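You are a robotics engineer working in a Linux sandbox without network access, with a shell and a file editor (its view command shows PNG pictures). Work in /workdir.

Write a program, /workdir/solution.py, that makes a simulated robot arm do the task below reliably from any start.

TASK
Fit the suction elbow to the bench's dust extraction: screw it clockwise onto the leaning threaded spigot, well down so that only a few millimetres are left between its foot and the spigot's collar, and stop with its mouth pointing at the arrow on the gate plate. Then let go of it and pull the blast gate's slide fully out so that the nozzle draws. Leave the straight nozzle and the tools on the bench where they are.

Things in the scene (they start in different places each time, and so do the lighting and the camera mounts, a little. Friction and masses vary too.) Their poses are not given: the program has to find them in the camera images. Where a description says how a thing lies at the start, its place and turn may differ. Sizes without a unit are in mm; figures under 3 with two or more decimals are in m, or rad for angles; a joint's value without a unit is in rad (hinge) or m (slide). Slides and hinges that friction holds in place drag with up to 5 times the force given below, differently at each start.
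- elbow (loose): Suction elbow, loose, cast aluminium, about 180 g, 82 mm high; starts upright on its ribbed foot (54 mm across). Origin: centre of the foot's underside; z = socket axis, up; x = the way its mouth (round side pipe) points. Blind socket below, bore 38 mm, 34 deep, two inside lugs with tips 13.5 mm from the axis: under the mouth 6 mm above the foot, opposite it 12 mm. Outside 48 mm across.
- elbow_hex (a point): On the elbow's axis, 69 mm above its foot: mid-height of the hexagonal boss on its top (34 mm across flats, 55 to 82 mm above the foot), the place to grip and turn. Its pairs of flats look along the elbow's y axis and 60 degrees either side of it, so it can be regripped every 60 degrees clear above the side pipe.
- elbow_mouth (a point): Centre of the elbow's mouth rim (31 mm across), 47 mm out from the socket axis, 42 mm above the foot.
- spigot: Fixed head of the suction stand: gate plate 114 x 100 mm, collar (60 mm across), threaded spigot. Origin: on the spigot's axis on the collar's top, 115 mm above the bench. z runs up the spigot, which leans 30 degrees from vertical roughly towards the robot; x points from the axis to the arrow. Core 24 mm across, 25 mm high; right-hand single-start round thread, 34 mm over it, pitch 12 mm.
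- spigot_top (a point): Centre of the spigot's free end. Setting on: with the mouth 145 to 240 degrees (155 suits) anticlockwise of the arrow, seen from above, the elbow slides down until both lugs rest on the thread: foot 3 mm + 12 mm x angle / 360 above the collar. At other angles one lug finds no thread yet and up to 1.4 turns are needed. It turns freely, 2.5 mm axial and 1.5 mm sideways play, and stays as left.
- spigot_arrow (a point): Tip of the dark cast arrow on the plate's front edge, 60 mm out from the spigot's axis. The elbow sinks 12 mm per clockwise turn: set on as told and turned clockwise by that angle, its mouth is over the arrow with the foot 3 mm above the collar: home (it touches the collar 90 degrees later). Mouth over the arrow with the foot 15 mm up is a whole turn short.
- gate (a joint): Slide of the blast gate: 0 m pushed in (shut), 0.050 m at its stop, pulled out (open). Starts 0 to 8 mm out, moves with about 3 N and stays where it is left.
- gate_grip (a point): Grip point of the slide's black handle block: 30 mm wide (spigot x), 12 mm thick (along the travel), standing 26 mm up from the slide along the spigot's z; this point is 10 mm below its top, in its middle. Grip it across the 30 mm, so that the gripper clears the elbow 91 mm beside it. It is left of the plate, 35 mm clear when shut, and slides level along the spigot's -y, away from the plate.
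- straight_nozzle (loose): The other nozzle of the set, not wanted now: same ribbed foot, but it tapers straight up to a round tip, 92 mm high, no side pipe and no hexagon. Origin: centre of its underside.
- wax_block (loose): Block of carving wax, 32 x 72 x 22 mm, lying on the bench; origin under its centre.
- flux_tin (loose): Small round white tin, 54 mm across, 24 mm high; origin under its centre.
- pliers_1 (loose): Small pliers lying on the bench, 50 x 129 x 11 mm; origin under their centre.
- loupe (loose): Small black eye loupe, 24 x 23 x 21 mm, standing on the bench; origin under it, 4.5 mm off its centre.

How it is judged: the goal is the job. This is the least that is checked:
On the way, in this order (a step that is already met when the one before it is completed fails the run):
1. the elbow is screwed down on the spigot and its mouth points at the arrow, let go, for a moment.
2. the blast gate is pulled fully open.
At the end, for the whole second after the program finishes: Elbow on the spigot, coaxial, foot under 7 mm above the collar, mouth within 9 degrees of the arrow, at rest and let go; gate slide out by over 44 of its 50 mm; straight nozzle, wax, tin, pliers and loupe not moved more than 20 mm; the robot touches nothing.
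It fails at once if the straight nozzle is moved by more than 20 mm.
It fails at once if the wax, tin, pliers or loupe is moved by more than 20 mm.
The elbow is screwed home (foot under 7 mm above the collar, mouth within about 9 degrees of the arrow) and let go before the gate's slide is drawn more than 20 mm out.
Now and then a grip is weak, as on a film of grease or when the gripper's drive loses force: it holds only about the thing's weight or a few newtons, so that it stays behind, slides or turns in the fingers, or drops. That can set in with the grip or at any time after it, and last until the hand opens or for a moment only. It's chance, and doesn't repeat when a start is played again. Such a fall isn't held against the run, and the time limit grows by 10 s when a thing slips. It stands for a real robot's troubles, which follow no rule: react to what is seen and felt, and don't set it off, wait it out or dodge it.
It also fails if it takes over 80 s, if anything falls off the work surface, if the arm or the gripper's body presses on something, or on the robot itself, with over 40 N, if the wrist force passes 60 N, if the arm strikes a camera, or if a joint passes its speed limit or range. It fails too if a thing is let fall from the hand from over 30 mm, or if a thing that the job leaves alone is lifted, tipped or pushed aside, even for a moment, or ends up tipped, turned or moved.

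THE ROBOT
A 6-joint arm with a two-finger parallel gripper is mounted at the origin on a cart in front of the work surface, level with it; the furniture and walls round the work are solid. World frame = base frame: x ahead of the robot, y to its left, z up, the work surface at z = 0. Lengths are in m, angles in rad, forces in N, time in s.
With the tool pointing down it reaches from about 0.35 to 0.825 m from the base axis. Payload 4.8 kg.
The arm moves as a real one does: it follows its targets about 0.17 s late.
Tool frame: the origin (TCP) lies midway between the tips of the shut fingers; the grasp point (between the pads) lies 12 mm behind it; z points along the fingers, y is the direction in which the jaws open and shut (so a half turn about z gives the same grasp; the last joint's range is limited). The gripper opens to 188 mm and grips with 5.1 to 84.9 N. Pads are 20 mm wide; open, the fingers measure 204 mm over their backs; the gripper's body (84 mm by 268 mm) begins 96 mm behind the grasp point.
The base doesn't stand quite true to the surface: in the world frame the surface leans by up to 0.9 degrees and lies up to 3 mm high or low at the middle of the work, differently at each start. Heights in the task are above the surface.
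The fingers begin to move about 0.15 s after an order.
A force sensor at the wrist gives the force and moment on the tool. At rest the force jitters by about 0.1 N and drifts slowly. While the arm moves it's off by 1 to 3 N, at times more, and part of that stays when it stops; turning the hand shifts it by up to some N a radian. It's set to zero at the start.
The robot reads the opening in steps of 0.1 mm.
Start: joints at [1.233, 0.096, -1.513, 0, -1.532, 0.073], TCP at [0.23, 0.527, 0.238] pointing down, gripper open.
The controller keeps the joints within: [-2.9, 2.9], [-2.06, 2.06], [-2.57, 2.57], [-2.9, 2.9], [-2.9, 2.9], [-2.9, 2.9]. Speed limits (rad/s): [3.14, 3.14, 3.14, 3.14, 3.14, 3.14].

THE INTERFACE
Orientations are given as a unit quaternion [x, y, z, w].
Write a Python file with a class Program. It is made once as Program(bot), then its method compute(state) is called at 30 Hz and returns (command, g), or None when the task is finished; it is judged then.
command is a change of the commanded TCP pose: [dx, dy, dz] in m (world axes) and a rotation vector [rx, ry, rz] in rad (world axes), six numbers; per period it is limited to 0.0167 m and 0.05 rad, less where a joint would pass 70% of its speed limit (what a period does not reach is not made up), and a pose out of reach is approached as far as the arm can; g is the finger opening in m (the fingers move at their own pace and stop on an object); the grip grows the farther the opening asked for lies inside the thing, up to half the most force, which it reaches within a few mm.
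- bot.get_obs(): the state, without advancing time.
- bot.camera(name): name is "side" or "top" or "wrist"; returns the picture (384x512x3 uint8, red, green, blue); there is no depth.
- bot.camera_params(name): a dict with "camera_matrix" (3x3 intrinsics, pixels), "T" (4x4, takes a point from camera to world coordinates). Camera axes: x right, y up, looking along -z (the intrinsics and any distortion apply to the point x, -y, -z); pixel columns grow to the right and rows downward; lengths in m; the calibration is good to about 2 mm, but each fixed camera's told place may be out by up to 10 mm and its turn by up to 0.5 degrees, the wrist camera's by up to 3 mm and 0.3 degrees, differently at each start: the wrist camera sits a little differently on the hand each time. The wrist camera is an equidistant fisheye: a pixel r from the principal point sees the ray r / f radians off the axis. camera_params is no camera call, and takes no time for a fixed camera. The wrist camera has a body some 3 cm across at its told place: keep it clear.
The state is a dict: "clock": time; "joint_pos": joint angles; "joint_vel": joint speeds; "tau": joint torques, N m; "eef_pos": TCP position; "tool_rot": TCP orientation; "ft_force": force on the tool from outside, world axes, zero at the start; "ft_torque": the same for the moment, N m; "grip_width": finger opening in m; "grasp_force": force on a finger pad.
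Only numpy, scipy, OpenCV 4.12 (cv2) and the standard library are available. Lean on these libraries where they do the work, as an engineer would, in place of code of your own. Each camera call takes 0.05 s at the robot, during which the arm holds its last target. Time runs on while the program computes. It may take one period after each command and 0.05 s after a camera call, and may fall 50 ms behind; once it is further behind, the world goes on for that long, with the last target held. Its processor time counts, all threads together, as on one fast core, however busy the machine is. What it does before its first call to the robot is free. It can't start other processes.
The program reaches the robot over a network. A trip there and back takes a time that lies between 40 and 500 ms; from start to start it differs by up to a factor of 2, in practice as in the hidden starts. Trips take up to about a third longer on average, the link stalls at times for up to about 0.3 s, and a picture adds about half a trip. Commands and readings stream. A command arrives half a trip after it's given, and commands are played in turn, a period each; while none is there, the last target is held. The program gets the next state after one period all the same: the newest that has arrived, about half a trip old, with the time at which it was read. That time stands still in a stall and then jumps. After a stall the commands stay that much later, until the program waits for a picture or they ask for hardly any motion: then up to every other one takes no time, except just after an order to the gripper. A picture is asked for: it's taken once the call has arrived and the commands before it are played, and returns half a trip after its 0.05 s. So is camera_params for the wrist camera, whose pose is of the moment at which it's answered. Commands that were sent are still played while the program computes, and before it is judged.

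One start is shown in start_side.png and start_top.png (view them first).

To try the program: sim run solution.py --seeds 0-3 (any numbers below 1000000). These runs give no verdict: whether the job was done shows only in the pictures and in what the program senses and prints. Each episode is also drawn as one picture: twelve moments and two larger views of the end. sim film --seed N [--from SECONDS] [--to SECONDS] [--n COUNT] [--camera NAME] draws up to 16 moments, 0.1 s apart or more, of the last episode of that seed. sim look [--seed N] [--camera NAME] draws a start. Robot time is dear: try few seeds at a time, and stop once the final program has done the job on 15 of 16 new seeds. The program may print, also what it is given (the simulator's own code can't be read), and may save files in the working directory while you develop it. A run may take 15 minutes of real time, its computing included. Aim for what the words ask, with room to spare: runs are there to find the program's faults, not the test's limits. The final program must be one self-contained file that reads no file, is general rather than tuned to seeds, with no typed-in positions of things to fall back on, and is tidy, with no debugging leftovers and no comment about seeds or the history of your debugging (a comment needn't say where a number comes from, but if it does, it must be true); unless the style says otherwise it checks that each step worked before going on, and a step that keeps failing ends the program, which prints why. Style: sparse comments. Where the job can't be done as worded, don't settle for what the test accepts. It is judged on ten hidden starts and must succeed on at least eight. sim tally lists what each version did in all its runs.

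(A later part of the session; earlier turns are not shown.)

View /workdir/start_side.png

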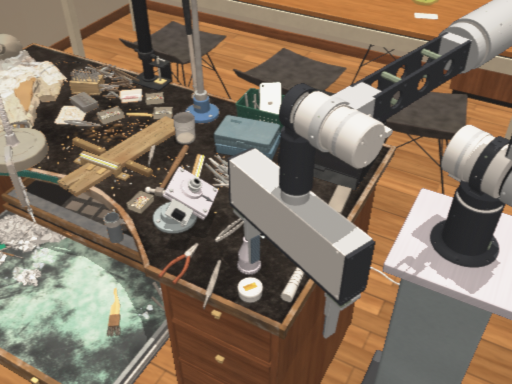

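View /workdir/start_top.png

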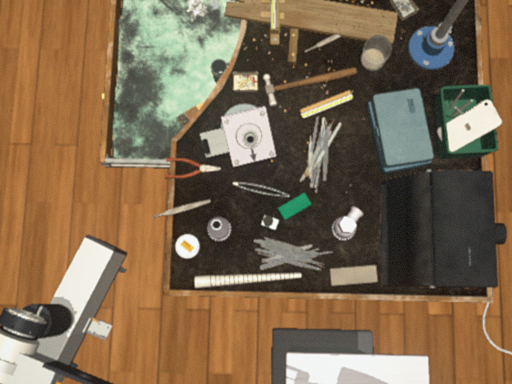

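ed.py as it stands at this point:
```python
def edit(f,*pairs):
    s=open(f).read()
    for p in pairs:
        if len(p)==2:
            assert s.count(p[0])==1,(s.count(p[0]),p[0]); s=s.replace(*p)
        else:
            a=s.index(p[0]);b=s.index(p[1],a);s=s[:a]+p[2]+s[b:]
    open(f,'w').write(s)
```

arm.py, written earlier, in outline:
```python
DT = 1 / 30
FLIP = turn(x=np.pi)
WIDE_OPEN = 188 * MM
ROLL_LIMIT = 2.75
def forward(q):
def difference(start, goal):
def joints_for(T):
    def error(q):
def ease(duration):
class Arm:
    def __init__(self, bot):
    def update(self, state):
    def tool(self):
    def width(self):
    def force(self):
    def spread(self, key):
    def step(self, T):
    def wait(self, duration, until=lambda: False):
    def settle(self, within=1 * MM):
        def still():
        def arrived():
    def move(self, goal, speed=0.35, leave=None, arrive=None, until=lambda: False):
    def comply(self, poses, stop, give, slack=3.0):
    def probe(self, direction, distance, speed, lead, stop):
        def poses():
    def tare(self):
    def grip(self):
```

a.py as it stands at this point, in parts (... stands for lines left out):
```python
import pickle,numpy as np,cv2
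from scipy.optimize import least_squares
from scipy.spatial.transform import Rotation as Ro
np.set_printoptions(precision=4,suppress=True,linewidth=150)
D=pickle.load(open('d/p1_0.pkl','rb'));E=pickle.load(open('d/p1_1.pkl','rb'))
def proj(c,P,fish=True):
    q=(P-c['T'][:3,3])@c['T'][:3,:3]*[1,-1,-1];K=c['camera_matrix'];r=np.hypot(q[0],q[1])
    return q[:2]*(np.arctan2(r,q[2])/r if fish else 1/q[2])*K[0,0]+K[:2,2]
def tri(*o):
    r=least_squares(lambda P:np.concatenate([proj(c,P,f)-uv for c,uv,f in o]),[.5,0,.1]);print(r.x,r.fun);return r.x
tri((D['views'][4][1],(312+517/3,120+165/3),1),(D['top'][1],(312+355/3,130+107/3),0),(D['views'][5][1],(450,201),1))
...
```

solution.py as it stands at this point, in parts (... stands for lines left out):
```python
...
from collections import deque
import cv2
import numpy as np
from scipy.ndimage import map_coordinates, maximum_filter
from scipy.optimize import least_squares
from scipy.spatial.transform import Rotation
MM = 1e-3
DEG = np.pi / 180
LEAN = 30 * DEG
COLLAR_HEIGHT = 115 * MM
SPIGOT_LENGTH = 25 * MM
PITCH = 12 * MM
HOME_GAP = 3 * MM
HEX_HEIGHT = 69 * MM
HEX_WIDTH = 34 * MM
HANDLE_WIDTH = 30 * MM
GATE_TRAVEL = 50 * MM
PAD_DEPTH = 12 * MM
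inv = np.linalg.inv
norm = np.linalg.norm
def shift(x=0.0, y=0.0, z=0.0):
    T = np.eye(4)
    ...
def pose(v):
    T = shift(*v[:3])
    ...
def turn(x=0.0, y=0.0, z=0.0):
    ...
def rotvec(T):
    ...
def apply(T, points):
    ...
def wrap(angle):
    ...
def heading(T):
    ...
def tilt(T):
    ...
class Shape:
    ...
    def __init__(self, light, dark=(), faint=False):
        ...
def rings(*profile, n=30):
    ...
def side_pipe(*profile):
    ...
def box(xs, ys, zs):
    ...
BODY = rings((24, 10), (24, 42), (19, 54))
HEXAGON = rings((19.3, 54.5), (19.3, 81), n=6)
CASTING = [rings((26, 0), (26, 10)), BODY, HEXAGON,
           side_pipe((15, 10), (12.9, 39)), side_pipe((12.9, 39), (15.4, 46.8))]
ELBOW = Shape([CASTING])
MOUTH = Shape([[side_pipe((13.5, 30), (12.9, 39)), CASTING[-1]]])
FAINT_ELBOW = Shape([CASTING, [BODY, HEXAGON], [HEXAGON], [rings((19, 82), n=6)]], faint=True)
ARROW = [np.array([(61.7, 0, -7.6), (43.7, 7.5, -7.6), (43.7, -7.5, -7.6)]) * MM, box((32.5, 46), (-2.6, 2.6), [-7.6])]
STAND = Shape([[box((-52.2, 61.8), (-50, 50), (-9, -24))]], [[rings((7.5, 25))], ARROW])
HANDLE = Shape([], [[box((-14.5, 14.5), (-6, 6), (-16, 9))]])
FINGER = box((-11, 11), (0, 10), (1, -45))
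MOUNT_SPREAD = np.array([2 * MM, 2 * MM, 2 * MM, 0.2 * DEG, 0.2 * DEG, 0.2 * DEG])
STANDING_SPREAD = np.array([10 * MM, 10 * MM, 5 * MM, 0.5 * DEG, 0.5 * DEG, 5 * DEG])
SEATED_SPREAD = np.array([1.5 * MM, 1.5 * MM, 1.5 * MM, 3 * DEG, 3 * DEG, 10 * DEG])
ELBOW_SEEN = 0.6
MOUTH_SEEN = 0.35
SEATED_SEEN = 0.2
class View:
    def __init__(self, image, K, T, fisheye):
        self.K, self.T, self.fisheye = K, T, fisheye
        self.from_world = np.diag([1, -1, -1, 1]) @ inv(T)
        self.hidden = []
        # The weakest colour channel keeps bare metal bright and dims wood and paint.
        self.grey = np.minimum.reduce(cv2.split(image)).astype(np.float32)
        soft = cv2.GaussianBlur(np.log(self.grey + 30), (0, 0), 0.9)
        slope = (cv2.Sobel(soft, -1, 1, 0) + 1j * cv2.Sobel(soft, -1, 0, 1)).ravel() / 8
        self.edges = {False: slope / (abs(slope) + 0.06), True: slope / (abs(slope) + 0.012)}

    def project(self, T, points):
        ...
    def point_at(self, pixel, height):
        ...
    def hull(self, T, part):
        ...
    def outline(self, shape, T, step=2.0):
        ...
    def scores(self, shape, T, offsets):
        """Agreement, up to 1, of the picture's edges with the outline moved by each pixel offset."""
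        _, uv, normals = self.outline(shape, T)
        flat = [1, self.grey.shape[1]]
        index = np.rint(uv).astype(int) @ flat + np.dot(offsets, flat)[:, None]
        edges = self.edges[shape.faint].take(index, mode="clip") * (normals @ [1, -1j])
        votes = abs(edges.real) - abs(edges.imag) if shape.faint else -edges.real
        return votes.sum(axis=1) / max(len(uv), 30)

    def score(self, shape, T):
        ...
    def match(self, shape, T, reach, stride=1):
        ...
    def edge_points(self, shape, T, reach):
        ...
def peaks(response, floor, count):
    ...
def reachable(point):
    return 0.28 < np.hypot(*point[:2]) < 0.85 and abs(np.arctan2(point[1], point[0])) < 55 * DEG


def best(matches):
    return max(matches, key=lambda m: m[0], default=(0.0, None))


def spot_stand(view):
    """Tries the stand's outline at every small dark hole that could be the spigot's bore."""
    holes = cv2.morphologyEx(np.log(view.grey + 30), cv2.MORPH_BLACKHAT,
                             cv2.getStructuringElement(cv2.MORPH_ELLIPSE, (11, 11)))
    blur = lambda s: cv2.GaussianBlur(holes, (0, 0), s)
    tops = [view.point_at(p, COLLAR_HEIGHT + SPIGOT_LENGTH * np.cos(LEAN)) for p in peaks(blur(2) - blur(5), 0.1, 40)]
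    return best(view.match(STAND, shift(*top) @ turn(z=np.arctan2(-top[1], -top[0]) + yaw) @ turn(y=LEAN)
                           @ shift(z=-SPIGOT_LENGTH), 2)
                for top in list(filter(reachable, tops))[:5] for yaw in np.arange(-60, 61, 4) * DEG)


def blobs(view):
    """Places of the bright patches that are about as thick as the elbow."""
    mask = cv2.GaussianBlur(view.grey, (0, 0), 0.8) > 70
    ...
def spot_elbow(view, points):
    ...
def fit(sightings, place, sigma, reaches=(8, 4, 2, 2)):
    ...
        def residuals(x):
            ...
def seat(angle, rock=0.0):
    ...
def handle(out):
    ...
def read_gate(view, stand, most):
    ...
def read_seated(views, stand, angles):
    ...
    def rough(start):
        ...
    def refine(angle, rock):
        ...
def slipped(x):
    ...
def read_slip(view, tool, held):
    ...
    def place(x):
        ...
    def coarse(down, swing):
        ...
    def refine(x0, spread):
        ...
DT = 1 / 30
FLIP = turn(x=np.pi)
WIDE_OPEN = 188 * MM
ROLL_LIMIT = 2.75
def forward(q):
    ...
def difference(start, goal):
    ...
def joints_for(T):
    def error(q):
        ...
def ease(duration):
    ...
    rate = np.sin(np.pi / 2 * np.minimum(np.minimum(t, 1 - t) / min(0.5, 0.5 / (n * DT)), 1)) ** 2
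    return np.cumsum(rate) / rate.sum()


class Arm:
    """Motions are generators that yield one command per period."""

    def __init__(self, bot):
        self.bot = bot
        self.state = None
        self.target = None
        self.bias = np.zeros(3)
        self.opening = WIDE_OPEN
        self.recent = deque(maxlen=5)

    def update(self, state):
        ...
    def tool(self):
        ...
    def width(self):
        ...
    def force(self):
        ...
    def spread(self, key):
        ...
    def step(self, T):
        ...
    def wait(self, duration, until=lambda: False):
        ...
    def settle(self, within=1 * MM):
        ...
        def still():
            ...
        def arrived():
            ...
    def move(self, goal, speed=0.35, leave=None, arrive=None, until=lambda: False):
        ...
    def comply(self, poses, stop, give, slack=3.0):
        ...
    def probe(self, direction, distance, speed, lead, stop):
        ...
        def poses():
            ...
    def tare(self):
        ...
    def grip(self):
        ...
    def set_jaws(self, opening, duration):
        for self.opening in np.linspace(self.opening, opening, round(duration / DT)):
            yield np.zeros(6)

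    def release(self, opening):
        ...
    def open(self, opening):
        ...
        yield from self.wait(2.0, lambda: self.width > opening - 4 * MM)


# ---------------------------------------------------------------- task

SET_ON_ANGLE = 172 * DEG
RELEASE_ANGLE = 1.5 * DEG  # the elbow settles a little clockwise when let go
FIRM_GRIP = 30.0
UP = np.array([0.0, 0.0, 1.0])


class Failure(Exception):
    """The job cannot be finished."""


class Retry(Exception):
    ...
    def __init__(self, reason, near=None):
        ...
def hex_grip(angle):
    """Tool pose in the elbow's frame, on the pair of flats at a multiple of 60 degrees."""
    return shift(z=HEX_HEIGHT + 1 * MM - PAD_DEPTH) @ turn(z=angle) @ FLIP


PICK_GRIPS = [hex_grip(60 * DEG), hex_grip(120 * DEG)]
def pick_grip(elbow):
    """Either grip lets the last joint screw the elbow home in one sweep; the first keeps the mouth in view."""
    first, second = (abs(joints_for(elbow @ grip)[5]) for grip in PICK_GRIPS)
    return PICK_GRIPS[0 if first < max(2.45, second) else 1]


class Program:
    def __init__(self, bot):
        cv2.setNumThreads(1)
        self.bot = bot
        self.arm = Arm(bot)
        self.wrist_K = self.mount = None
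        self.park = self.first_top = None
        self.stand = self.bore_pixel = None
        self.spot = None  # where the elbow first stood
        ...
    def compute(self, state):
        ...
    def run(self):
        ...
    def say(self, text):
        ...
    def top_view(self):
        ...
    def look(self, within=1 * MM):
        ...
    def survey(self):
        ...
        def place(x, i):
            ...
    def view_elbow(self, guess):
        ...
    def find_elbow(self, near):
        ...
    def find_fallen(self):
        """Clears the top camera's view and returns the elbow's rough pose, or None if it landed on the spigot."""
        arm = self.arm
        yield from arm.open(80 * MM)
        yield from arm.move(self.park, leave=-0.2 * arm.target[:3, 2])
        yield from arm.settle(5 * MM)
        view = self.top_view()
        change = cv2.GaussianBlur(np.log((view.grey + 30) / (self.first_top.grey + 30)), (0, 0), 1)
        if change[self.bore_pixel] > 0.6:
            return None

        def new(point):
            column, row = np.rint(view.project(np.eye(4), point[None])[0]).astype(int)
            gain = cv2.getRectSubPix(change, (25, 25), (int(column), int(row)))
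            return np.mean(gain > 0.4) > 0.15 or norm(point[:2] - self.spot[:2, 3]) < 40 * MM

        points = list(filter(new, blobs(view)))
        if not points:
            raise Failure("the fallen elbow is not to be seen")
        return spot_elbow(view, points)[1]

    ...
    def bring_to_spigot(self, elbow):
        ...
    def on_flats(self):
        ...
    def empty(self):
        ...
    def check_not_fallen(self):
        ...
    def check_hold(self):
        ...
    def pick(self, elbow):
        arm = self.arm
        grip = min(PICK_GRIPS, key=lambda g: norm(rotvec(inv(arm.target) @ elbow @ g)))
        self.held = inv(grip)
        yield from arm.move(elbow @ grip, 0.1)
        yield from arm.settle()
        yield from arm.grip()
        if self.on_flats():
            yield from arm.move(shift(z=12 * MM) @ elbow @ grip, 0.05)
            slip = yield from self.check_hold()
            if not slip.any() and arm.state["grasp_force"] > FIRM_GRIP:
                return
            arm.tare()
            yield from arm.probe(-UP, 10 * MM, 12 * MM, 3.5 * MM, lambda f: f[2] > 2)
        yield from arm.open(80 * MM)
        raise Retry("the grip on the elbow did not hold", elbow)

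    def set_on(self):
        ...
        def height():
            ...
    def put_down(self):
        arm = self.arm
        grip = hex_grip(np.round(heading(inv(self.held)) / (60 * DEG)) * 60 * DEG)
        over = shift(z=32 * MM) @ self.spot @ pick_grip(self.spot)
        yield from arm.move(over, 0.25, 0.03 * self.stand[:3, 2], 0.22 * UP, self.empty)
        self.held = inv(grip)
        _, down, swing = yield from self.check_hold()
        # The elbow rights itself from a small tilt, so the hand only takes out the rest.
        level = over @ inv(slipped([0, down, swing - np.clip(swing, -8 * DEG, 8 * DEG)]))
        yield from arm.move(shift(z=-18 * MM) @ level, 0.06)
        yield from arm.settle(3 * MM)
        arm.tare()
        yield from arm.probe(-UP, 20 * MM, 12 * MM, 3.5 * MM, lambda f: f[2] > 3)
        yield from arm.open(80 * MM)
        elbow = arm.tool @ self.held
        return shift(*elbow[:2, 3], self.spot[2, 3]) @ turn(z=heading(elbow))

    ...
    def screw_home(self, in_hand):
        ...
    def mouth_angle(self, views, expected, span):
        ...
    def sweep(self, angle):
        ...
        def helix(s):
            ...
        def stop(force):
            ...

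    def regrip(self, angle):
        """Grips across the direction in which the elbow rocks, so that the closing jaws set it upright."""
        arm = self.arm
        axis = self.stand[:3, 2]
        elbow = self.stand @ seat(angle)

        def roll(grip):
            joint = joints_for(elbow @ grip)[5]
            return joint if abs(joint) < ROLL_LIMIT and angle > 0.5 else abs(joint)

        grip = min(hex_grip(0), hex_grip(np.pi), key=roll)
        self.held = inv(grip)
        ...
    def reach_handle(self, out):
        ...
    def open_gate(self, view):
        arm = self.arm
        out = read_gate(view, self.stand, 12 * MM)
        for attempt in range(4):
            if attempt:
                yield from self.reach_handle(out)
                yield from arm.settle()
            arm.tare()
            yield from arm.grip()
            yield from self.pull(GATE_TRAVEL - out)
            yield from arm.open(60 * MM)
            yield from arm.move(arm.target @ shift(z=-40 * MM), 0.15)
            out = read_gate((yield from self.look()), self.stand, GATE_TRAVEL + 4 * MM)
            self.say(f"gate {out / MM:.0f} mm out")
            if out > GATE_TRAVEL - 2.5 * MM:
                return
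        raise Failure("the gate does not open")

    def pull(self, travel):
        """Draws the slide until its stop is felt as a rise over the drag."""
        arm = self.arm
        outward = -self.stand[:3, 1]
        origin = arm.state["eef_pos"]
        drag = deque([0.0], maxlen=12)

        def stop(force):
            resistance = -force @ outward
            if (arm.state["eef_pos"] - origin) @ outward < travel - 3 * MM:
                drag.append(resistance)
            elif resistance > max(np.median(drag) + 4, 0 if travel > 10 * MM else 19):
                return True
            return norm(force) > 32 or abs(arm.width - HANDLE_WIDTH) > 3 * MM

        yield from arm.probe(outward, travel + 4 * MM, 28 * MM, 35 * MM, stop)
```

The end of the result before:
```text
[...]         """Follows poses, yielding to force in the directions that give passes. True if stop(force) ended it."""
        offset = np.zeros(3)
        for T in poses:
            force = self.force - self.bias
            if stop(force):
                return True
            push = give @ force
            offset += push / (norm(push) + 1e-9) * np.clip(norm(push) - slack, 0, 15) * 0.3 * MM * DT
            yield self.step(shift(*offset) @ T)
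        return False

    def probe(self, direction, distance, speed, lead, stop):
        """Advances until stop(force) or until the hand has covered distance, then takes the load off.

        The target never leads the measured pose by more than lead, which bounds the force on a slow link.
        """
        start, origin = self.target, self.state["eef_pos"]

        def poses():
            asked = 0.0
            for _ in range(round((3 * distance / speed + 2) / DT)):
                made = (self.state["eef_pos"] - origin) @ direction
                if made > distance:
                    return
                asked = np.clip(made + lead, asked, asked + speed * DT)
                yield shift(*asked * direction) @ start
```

```bash
cd /workdir; python3 - <<'E'
from ed import edit
edit('solution.py',
('        def roll(grip):','        self.held = inv(grip)\n        arm.opening = 110','''        def cramped(grip):
            joint = joints_for(elbow @ grip)[5]
            return abs(joint) > ROLL_LIMIT, joint + angle > ROLL_LIMIT

        grip = min(hex_grip(0), hex_grip(np.pi), key=cramped)
'''),
('HEX_HEIGHT + 1 * MM','HEX_HEIGHT + 2 * MM'),
('            yield from self.pull(GATE_TRAVEL - out)\n','            felt_stop = yield from self.pull(max(GATE_TRAVEL - out, 0))\n'),
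('''mm out")
            if out > GATE_TRAVEL - 2.5 * MM:''','''mm out, stop {'felt' if felt_stop else 'not felt'}")
            if felt_stop and out > GATE_TRAVEL - 3 * MM:'''),
('''    blur = lambda s: cv2.GaussianBlur(holes, (0, 0), s)
''','''    holes = cv2.GaussianBlur(holes, (0, 0), 2) - cv2.GaussianBlur(holes, (0, 0), 5)
'''),('blur(2) - blur(5)','holes'),
('''    def __init__(self, bot):
        self.bot = bot
        self.state = None''','''    def __init__(self):
        self.state = None'''),('Arm(bot)','Arm()'),
('''        for self.opening in np.linspace(self.opening, opening, round(duration / DT)):
''','''        for value in np.linspace(self.opening, opening, round(duration / DT)):
            self.opening = value
'''),
('''        self.edges = {False: slope / (abs(slope) + 0.06), True: slope / (abs(slope) + 0.012)}
''','''        self.edges, self.faint_edges = (slope / (abs(slope) + knee) for knee in (0.06, 0.012))
'''),
('self.edges[shape.faint].take','(self.faint_edges if shape.faint else self.edges).take'))
s=open('solution.py').read()
s=s[:s.index('    def pull(')]+'''    def pull(self, travel):
        """Draws the slide. Returns whether its stop was felt, as a rise over the drag near the end of the travel."""
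        arm = self.arm
        outward = -self.stand[:3, 1]
        origin = arm.state["eef_pos"]
        drag = deque([MOST_GATE_DRAG], maxlen=12)
        at_stop = False

        def stop(force):
            nonlocal at_stop
            made, resistance = (arm.state["eef_pos"] - origin) @ outward, -force @ outward
            if made > travel - 4 * MM:
                at_stop = resistance > np.median(drag) + 4
            elif made > 2 * MM:
                drag.append(resistance)
            return at_stop or norm(force) > 36 or abs(arm.width - HANDLE_WIDTH) > 3 * MM

        yield from arm.probe(outward, travel + 8 * MM, 28 * MM, 40 * MM, stop)
        return at_stop
'''
s=s.replace('FIRM_GRIP = 30.0\n','FIRM_GRIP = 30.0\nMOST_GATE_DRAG = 15.0\n')
open('solution.py','w').write(s)
E
for s in $(seq 200 239); do sim look --seed $s --camera top | cut -d' ' -f2; done > looks.txt
cat > t10.py <<'E'
from solution import *
import pickle
P=pickle.load(open('d/p1_0.pkl','rb'))['top'][1];I=[]
for f in open('looks.txt').read().split():
    im=cv2.imread(f);v=View(im[...,::-1].copy(),P['camera_matrix'],P['T'],False);s,S=spot_stand(v);B=list(blobs(v));e,E=spot_elbow(v,B);e2,_=spot_elbow(v,[b for b in B if norm(b[:2]-E[:2,3])>.05])
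    print('%.2f yaw %.0f | %.2f %.2f'%(s,wrap(heading(S)-np.arctan2(-S[1,3],-S[0,3]))/DEG,e,e2),E[:2,3].round(2))
    for sh,T in((STAND,S),(ELBOW,E)):
        for p in v.outline(sh,T)[1]: im[round(p[1]),round(p[0])]=(0,0,255)
    I.append(im[60:290,150:390])
cv2.imwrite('m.png',np.vstack([np.hstack(I[i:i+8]) for i in range(0,40,8)]))
E
OMP_NUM_THREADS=1 python3 t10.py
```

View /workdir/m.png

```text
0.70 yaw -4 | 0.82 0.63 [0.45 0.31]
0.67 yaw -4 | 0.79 0.61 [0.47 0.07]
0.74 yaw 8 | 0.78 0.64 [0.53 0.04]
0.72 yaw 0 | 0.81 0.61 [0.46 0.33]
0.73 yaw -4 | 0.83 0.62 [0.43 0.33]
0.68 yaw 12 | 0.79 0.63 [ 0.57 -0.  ]
0.71 yaw -4 | 0.81 0.58 [0.5  0.05]
0.74 yaw 4 | 0.78 0.61 [0.47 0.05]
0.66 yaw 8 | 0.78 0.61 [0.56 0.03]
0.67 yaw -4 | 0.76 0.58 [0.5  0.02]
0.70 yaw 8 | 0.79 0.62 [0.49 0.09]
0.67 yaw 8 | 0.84 0.63 [0.4  0.33]
0.19 yaw -51 | 0.76 0.58 [0.58 0.01]
0.65 yaw 0 | 0.79 0.60 [0.42 0.31]
0.70 yaw 16 | 0.79 0.57 [0.46 0.03]
0.71 yaw 8 | 0.80 0.62 [0.47 0.06]
0.72 yaw 8 | 0.81 0.62 [0.46 0.03]
0.68 yaw 8 | 0.78 0.62 [0.53 0.07]
0.72 yaw 8 | 0.81 0.62 [0.48 0.05]
0.20 yaw 32 | 0.80 0.58 [0.45 0.06]
0.19 yaw 20 | 0.79 0.58 [0.52 0.02]
0.67 yaw 8 | 0.81 0.60 [0.4  0.37]
0.20 yaw 32 | 0.78 0.59 [0.46 0.31]
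0.74 yaw 8 | 0.81 0.61 [0.45 0.27]
0.70 yaw 0 | 0.77 0.62 [0.4  0.32]
0.72 yaw -4 | 0.80 0.61 [0.46 0.3 ]
0.67 yaw 12 | 0.80 0.61 [0.48 0.19]
0.64 yaw 0 | 0.80 0.60 [0.56 0.05]
0.71 yaw 0 | 0.81 0.62 [0.48 0.28]
0.75 yaw -0 | 0.80 0.61 [0.45 0.31]
0.75 yaw 16 | 0.81 0.59 [0.47 0.06]
0.71 yaw -0 | 0.80 0.57 [0.45 0.11]
0.63 yaw -4 | 0.80 0.62 [0.42 0.3 ]
0.73 yaw 0 | 0.82 0.64 [0.41 0.32]
0.72 yaw -0 | 0.80 0.62 [0.43 0.02]
0.68 yaw -8 | 0.81 0.60 [0.47 0.08]
0.69 yaw 0 | 0.83 0.60 [0.39 0.32]
0.68 yaw 12 | 0.79 0.59 [0.45 0.33]
0.64 yaw 4 | 0.80 0.61 [0.45 0.33]
0.71 yaw -4 | 0.83 0.58 [0.39 0.35]
```

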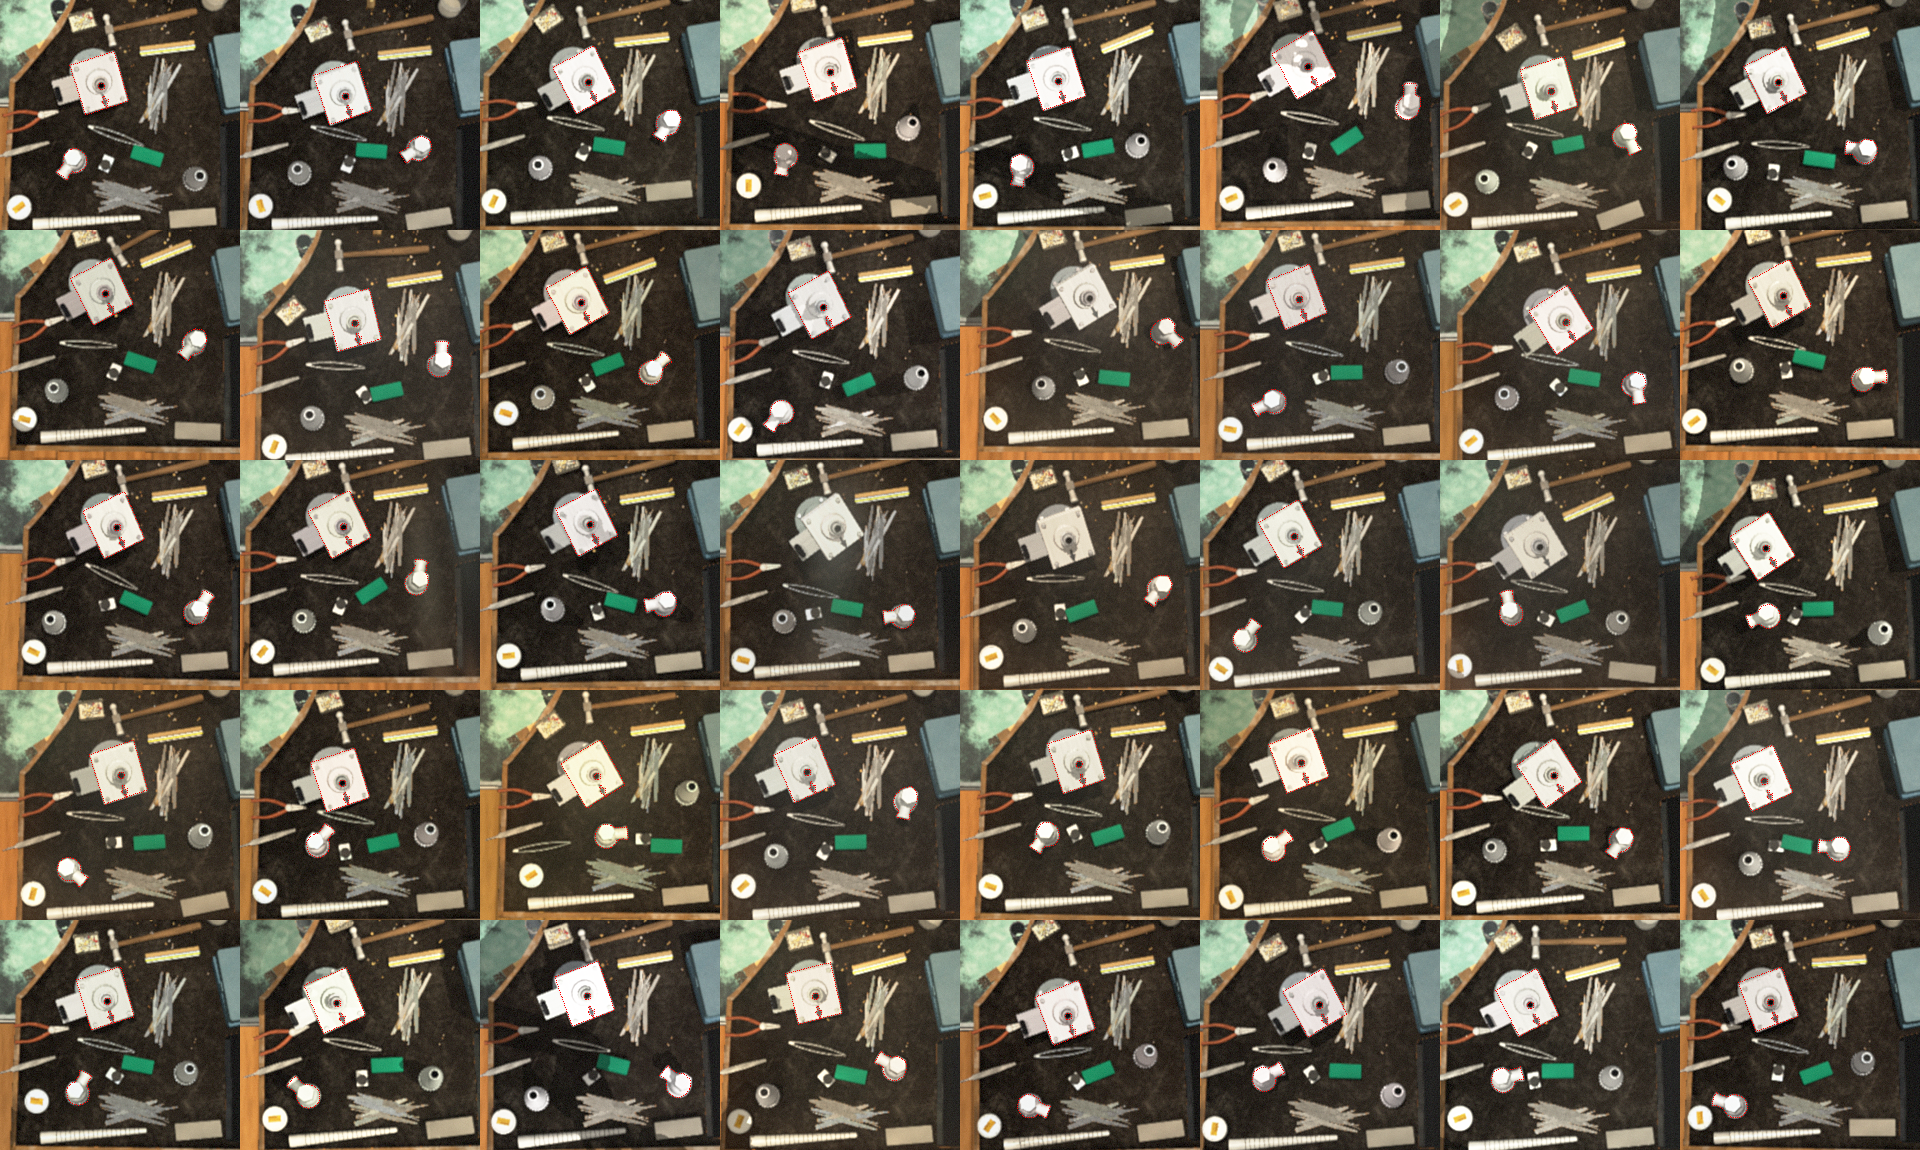

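```bash
cd /workdir; python3 - <<'E'
from ed import edit
edit('solution.py',
('def spot_stand','def blobs','''def spot_stand(view):
    """Tries the stand's outline, leaning roughly towards the robot, on the largest bright patches."""
    pixels = peaks(cv2.GaussianBlur(np.minimum(view.grey, 140), (0, 0), 12), 50, 40)
    places = list(filter(reachable, (view.point_at(pixel, COLLAR_HEIGHT) for pixel in pixels)))
    return best(view.match(STAND, shift(x, y, z) @ turn(z=np.arctan2(-y, -x) + yaw) @ turn(y=LEAN), 20)
                for x, y, z in places[:5] for yaw in np.arange(-48, 49, 4) * DEG)


'''),('self.bore_pixel] > 0.6','self.bore_pixel] > 0.4'))
E
OMP_NUM_THREADS=1 python3 t10.py | sort | head -4; awk 'length>120' solution.py; sim run solution.py --seeds 205,219,222,226 | grep -v drawn; ls -t pics | head -4
```

```text
0.62 yaw 13 | 0.76 0.58 [0.58 0.01]
0.62 yaw 18 | 0.80 0.58 [0.45 0.06]
0.64 yaw 1 | 0.80 0.61 [0.45 0.33]
0.65 yaw -3 | 0.80 0.62 [0.42 0.3 ]
seed 205: ran (37.84 s, 1.81 s of it while the program computed)
  peaks (forces smoothed over 0.04 s; joint_speed as a share of its limit): {'wrist_N': 25.96, 'joint_speed': 0.5}
  printed:
    [ 13.4 s] spigot at [0.617 0.232 0.117], elbow at [0.542 0.    0.003]
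    [ 22.4 s] setting on stopped +1.7 mm from the thread's height
    [ 30.9 s] mouth -0.2 deg from the arrow, foot 3.1 mm above the collar, 0.7 deg off the axis
    [ 36.5 s] gate 54 mm out, stop felt
    [ 36.5 s] done
seed 219: ran (38.98 s, 1.58 s of it while the program computed)
  peaks (forces smoothed over 0.04 s; joint_speed as a share of its limit): {'wrist_N': 27.95, 'joint_speed': 0.5}
  printed:
    [ 14.3 s] spigot at [0.619 0.188 0.115], elbow at [0.43  0.028 0.001]
    [ 23.6 s] setting on stopped +1.4 mm from the thread's height
    [ 32.0 s] mouth -1.0 deg from the arrow, foot 2.3 mm above the collar, 1.1 deg off the axis
    [ 37.6 s] gate 53 mm out, stop felt
    [ 37.6 s] done
seed 222: ran (37.64 s, 1.67 s of it while the program computed)
  peaks (forces smoothed over 0.04 s; joint_speed as a share of its limit): {'wrist_N': 25.4, 'joint_speed': 0.55}
  printed:
    [ 13.2 s] spigot at [0.592 0.227 0.116], elbow at [0.454 0.29  0.004]
    [ 22.2 s] setting on stopped +1.1 mm from the thread's height
    [ 30.8 s] mouth -1.6 deg from the arrow, foot 2.5 mm above the collar, 0.6 deg off the axis
    [ 36.3 s] gate 50 mm out, stop felt
    [ 36.3 s] done
seed 226: ran (45.88 s, 1.75 s of it while the program computed)
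  peaks (forces smoothed over 0.04 s; joint_speed as a share of its limit): {'wrist_N': 23.93, 'joint_speed': 0.5}
  printed:
    [ 13.4 s] spigot at [0.588 0.225 0.114], elbow at [0.461 0.193 0.002]
    [ 16.4 s] the elbow slid 8 mm and swung 0 deg in the fingers
    [ 18.4 s] the grip on the elbow did not hold
    [ 31.0 s] setting on stopped +1.4 mm from the thread's height
    [ 39.4 s] mouth -1.4 deg from the arrow, foot 3.3 mm above the collar, 0.9 deg off the axis
    [ 44.5 s] gate 50 mm out, stop felt
    [ 44.5 s] done
4 run
film_32_226.png
film_32_222.png
film_32_219.png
film_32_205.png
```

```bash
cd /workdir; md5sum solution.py; sim run solution.py --seeds 1000-1007 | tee f1.txt | grep -v "spigot at"
```

```text
e56bded5889736a57a98e3ec19d33b00  solution.py
seed 1000: ran (36.67 s, 1.69 s of it while the program computed)
  peaks (forces smoothed over 0.04 s; joint_speed as a share of its limit): {'wrist_N': 24.7, 'joint_speed': 0.51}
  printed:
    [ 22.1 s] setting on stopped +0.8 mm from the thread's height
    [ 30.2 s] mouth 1.2 deg from the arrow, foot 2.5 mm above the collar, 0.2 deg off the axis
    [ 35.3 s] gate 52 mm out, stop felt
    [ 35.3 s] done
seed 1001: ran (36.53 s, 1.51 s of it while the program computed)
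  peaks (forces smoothed over 0.04 s; joint_speed as a share of its limit): {'wrist_N': 22.14, 'joint_speed': 0.5}
  printed:
    [ 22.1 s] setting on stopped +1.2 mm from the thread's height
    [ 30.3 s] mouth -1.0 deg from the arrow, foot 2.1 mm above the collar, 0.1 deg off the axis
    [ 35.2 s] gate 50 mm out, stop felt
    [ 35.2 s] done
seed 1002: ran (38.53 s, 1.48 s of it while the program computed)
  peaks (forces smoothed over 0.04 s; joint_speed as a share of its limit): {'wrist_N': 23.81, 'joint_speed': 0.5}
  printed:
    [ 23.5 s] setting on stopped +0.5 mm from the thread's height
    [ 32.1 s] mouth -0.1 deg from the arrow, foot 4.9 mm above the collar, 1.3 deg off the axis
    [ 37.1 s] gate 50 mm out, stop felt
    [ 37.1 s] done
seed 1003: ran (38.6 s, 1.57 s of it while the program computed)
  peaks (forces smoothed over 0.04 s; joint_speed as a share of its limit): {'wrist_N': 29.43, 'joint_speed': 0.5}
  printed:
    [ 23.0 s] setting on stopped +1.4 mm from the thread's height
    [ 31.7 s] mouth -0.8 deg from the arrow, foot 1.7 mm above the collar, 0.7 deg off the axis
    [ 37.3 s] gate 52 mm out, stop felt
    [ 37.3 s] done
seed 1004: ran (39.73 s, 1.79 s of it while the program computed)
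  peaks (forces smoothed over 0.04 s; joint_speed as a share of its limit): {'wrist_N': 26.51, 'joint_speed': 0.54}
  printed:
    [ 24.4 s] setting on stopped -0.1 mm from the thread's height
    [ 32.9 s] mouth 1.3 deg from the arrow, foot 2.6 mm above the collar, 0.7 deg off the axis
    [ 38.4 s] gate 52 mm out, stop felt
    [ 38.4 s] done
seed 1005: ran (39.73 s, 1.67 s of it while the program computed)
  peaks (forces smoothed over 0.04 s; joint_speed as a share of its limit): {'wrist_N': 22.11, 'joint_speed': 0.52}
  printed:
    [ 24.4 s] setting on stopped +1.2 mm from the thread's height
    [ 33.1 s] mouth 1.1 deg from the arrow, foot 2.9 mm above the collar, 1.3 deg off the axis
    [ 38.4 s] gate 50 mm out, stop felt
    [ 38.4 s] done
seed 1006: ran (38.91 s, 1.54 s of it while the program computed)
  peaks (forces smoothed over 0.04 s; joint_speed as a share of its limit): {'wrist_N': 26.33, 'joint_speed': 0.5}
  printed:
    [ 22.9 s] setting on stopped +0.7 mm from the thread's height
    [ 31.4 s] mouth -0.3 deg from the arrow, foot 2.8 mm above the collar, 0.8 deg off the axis
    [ 37.6 s] gate 52 mm out, stop felt
    [ 37.6 s] done
seed 1007: ran (37.85 s, 1.57 s of it while the program computed)
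  peaks (forces smoothed over 0.04 s; joint_speed as a share of its limit): {'wrist_N': 23.36, 'joint_speed': 0.51}
  printed:
    [ 22.2 s] setting on stopped +1.3 mm from the thread's height
    [ 31.4 s] mouth 0.5 deg from the arrow, foot 3.7 mm above the collar, 1.0 deg off the axis
    [ 36.5 s] gate 52 mm out, stop felt
    [ 36.5 s] done
seed 1000 drawn, picture: /workdir/pics/film_40_1000.png
seed 1001 drawn, picture: /workdir/pics/film_40_1001.png
seed 1002 drawn, picture: /workdir/pics/film_40_1002.png
seed 1003 drawn, picture: /workdir/pics/film_40_1003.png
seed 1004 drawn, picture: /workdir/pics/film_40_1004.png
seed 1005 drawn, picture: /workdir/pics/film_40_1005.png
seed 1006 drawn, picture: /workdir/pics/film_40_1006.png
seed 1007 drawn, picture: /workdir/pics/film_40_1007.png
8 run
```

```bash
cd /workdir; sim run solution.py --seeds 1008-1015 | tee f2.txt | grep -v "spigot at\|drawn"; for s in $(seq 1000 1015); do sim look --seed $s --camera top | cut -d' ' -f2; done > l2.txt; python3 - <<'E'
import cv2,numpy as np,re
F=re.findall(r'picture: (\S+)',open('f1.txt').read()+open('f2.txt').read());L=open('l2.txt').read().split();I=[]
for f,l in zip(F,L):
    im=cv2.imread(f);top=cv2.resize(im[675:,600:],(512,384),interpolation=cv2.INTER_AREA)
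    I.append(np.hstack([cv2.resize(x,(320,320),interpolation=cv2.INTER_CUBIC) for x in (cv2.imread(l)[60:300,140:380],top[60:300,140:380],im[690:950,190:450])]))
for k in (0,1): cv2.imwrite(f'm{k}.png',np.vstack([np.hstack(I[i:i+2]) for i in range(8*k,8*k+8,2)]))
E
```

View /workdir/m0.png

View /workdir/m1.png

```text
seed 1008: ran (39.58 s, 1.72 s of it while the program computed)
  peaks (forces smoothed over 0.04 s; joint_speed as a share of its limit): {'wrist_N': 25.04, 'joint_speed': 0.5}
  printed:
    [ 23.6 s] setting on stopped +1.7 mm from the thread's height
    [ 32.5 s] mouth 0.0 deg from the arrow, foot 3.1 mm above the collar, 0.4 deg off the axis
    [ 38.2 s] gate 50 mm out, stop felt
    [ 38.2 s] done
seed 1009: ran (47.17 s, 1.89 s of it while the program computed)
  peaks (forces smoothed over 0.04 s; joint_speed as a share of its limit): {'wrist_N': 26.24, 'joint_speed': 0.51}
  printed:
    [ 16.2 s] the elbow slid 13 mm and swung 0 deg in the fingers
    [ 18.7 s] the grip on the elbow did not hold
    [ 31.1 s] setting on stopped +1.3 mm from the thread's height
    [ 39.5 s] mouth -0.1 deg from the arrow, foot 1.7 mm above the collar, 0.2 deg off the axis
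    [ 45.8 s] gate 50 mm out, stop felt
    [ 45.8 s] done
seed 1010: ran (37.48 s, 1.64 s of it while the program computed)
  peaks (forces smoothed over 0.04 s; joint_speed as a share of its limit): {'wrist_N': 26.98, 'joint_speed': 0.59}
  printed:
    [ 22.2 s] setting on stopped +0.9 mm from the thread's height
    [ 30.7 s] mouth 0.5 deg from the arrow, foot 2.8 mm above the collar, 0.4 deg off the axis
    [ 36.1 s] gate 51 mm out, stop felt
    [ 36.1 s] done
seed 1011: ran (38.81 s, 1.73 s of it while the program computed)
  peaks (forces smoothed over 0.04 s; joint_speed as a share of its limit): {'wrist_N': 22.57, 'joint_speed': 0.5}
  printed:
    [ 22.7 s] setting on stopped +0.8 mm from the thread's height
    [ 31.2 s] mouth 0.1 deg from the arrow, foot 3.5 mm above the collar, 0.3 deg off the axis
    [ 37.5 s] gate 51 mm out, stop felt
    [ 37.5 s] done
seed 1012: ran (38.08 s, 1.6 s of it while the program computed)
  peaks (forces smoothed over 0.04 s; joint_speed as a share of its limit): {'wrist_N': 31.9, 'joint_speed': 0.5}
  printed:
    [ 22.3 s] setting on stopped +0.9 mm from the thread's height
    [ 31.0 s] mouth -0.1 deg from the arrow, foot 4.4 mm above the collar, 4.0 deg off the axis
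    [ 36.7 s] gate 50 mm out, stop felt
    [ 36.7 s] done
seed 1013: ran (38.86 s, 1.64 s of it while the program computed)
  peaks (forces smoothed over 0.04 s; joint_speed as a share of its limit): {'wrist_N': 26.22, 'joint_speed': 0.5}
  printed:
    [ 19.7 s] the elbow slid 3 mm and swung 0 deg in the fingers
    [ 23.2 s] setting on stopped -0.8 mm from the thread's height
    [ 31.7 s] mouth -0.5 deg from the arrow, foot 3.1 mm above the collar, 0.9 deg off the axis
    [ 37.5 s] gate 50 mm out, stop felt
    [ 37.5 s] done
seed 1014: ran (37.08 s, 1.7 s of it while the program computed)
  peaks (forces smoothed over 0.04 s; joint_speed as a share of its limit): {'wrist_N': 26.98, 'joint_speed': 0.5}
  printed:
    [ 21.9 s] setting on stopped +0.5 mm from the thread's height
    [ 30.4 s] mouth 0.5 deg from the arrow, foot 1.4 mm above the collar, 0.8 deg off the axis
    [ 35.7 s] gate 51 mm out, stop felt
    [ 35.7 s] done
seed 1015: ran (36.28 s, 1.77 s of it while the program computed)
  peaks (forces smoothed over 0.04 s; joint_speed as a share of its limit): {'wrist_N': 21.41, 'joint_speed': 0.5}
  printed:
    [ 21.7 s] setting on stopped +1.3 mm from the thread's height
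    [ 29.9 s] mouth -0.0 deg from the arrow, foot 4.0 mm above the collar, 0.9 deg off the axis
    [ 34.9 s] gate 50 mm out, stop felt
    [ 34.9 s] done
8 run
```

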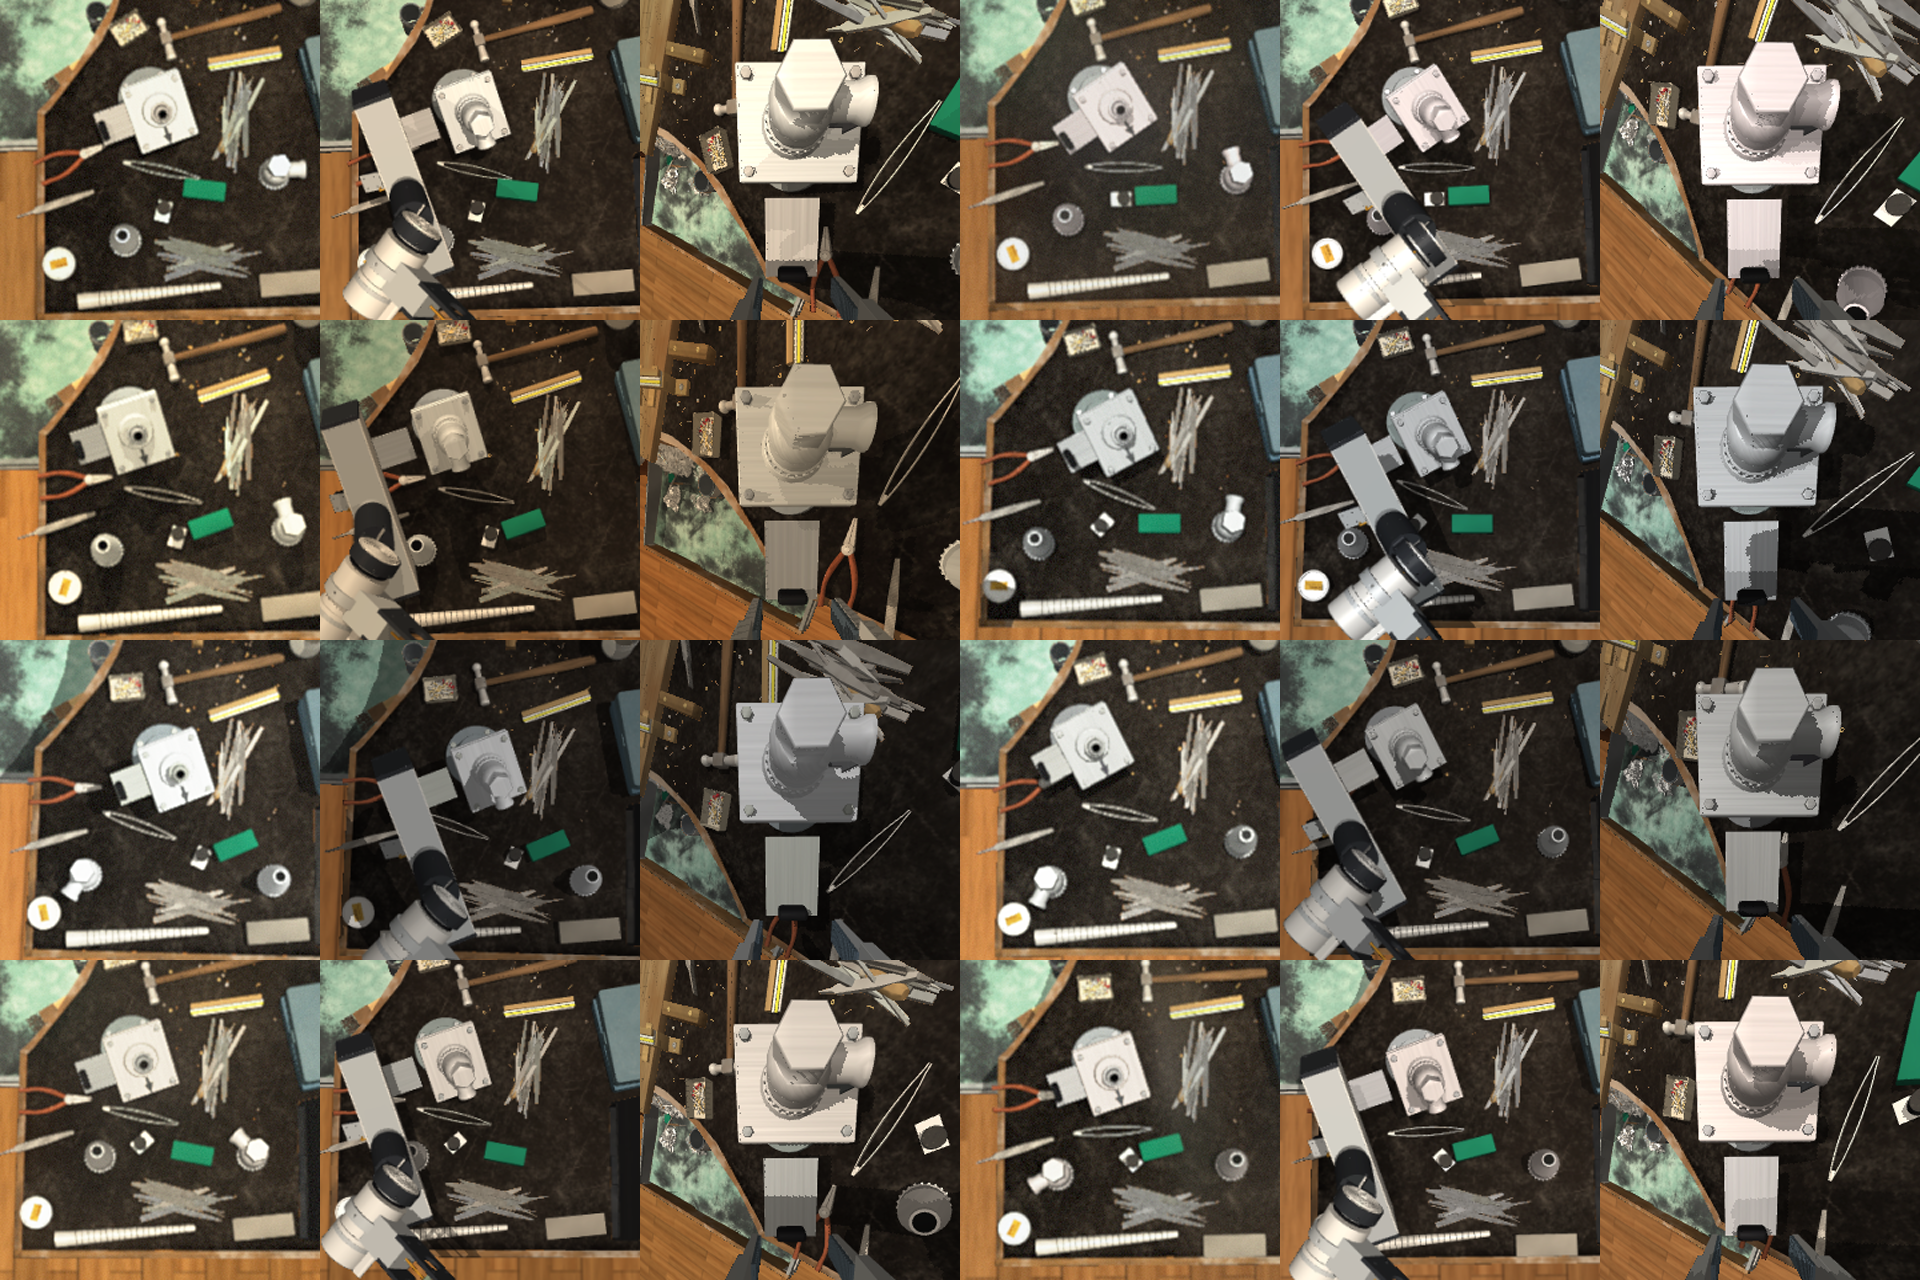

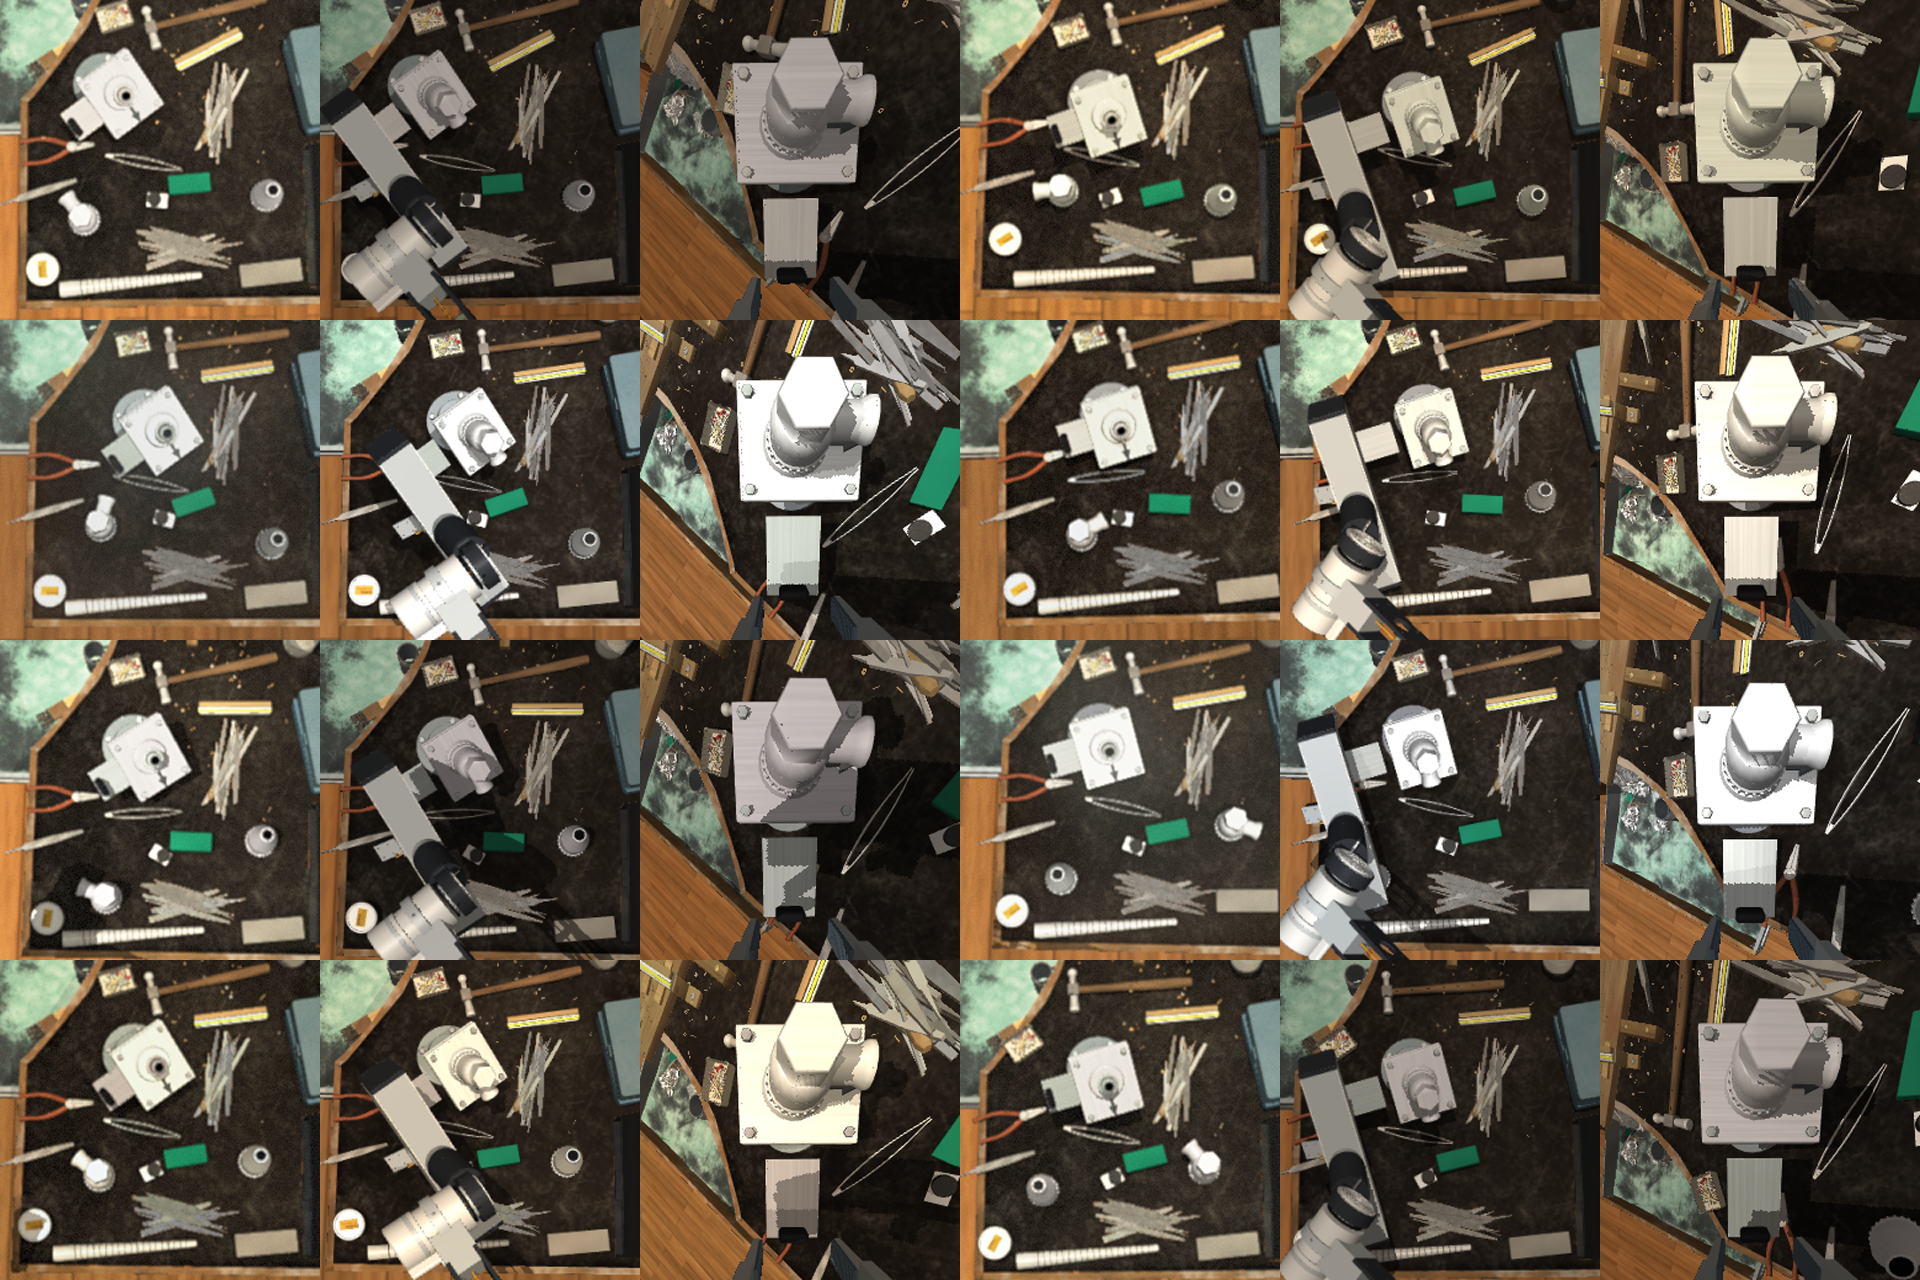

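```bash
cd /workdir; md5sum solution.py; grep -nE "pickle|seed|imwrite|[^._a-z]open\(" solution.py; sim tally
```

```text
e56bded5889736a57a98e3ec19d33b00  solution.py
475:    def open(self, opening):
version 1, probe0.py: 2 runs, on seeds 0-1; peak wrist force 2 N, highest fall 0 mm, largest shift of a thing to be left alone 0 mm
version 2, probe1.py: 2 runs, on seeds 0-1; peak wrist force 4 N, highest fall 0 mm, largest shift of a thing to be left alone 0 mm
version 3, probe2.py: 2 runs, on seeds 2,4; peak wrist force 22 N, highest fall 0 mm, largest shift of a thing to be left alone 0 mm
version 4, dev.py: 4 runs, on seeds 2-3,5-6; peak wrist force 28 N, highest fall 0 mm, largest shift of a thing to be left alone 0 mm
version 5, dev_drop.py: 3 runs, on seeds 2-3,5; peak wrist force 28 N, highest fall 80 mm, largest shift of a thing to be left alone 203 mm
version 6, dev.py: 8 runs, on seeds 10-17; peak wrist force 31 N, highest fall 0 mm, largest shift of a thing to be left alone 0 mm
version 7, dev_inject.py: 3 runs, on seeds 2,5-6; peak wrist force 28 N, highest fall 0 mm, largest shift of a thing to be left alone 0 mm
version 8, dev_inject.py: 4 runs, on seeds 2,5-6,10; peak wrist force 28 N, highest fall 0 mm, largest shift of a thing to be left alone 0 mm
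version 9, solution.py as it stands: 20 runs, on seeds 205,219,222,226,1000-1015; peak wrist force 32 N, highest fall 0 mm, largest shift of a thing to be left alone 0 mm
```

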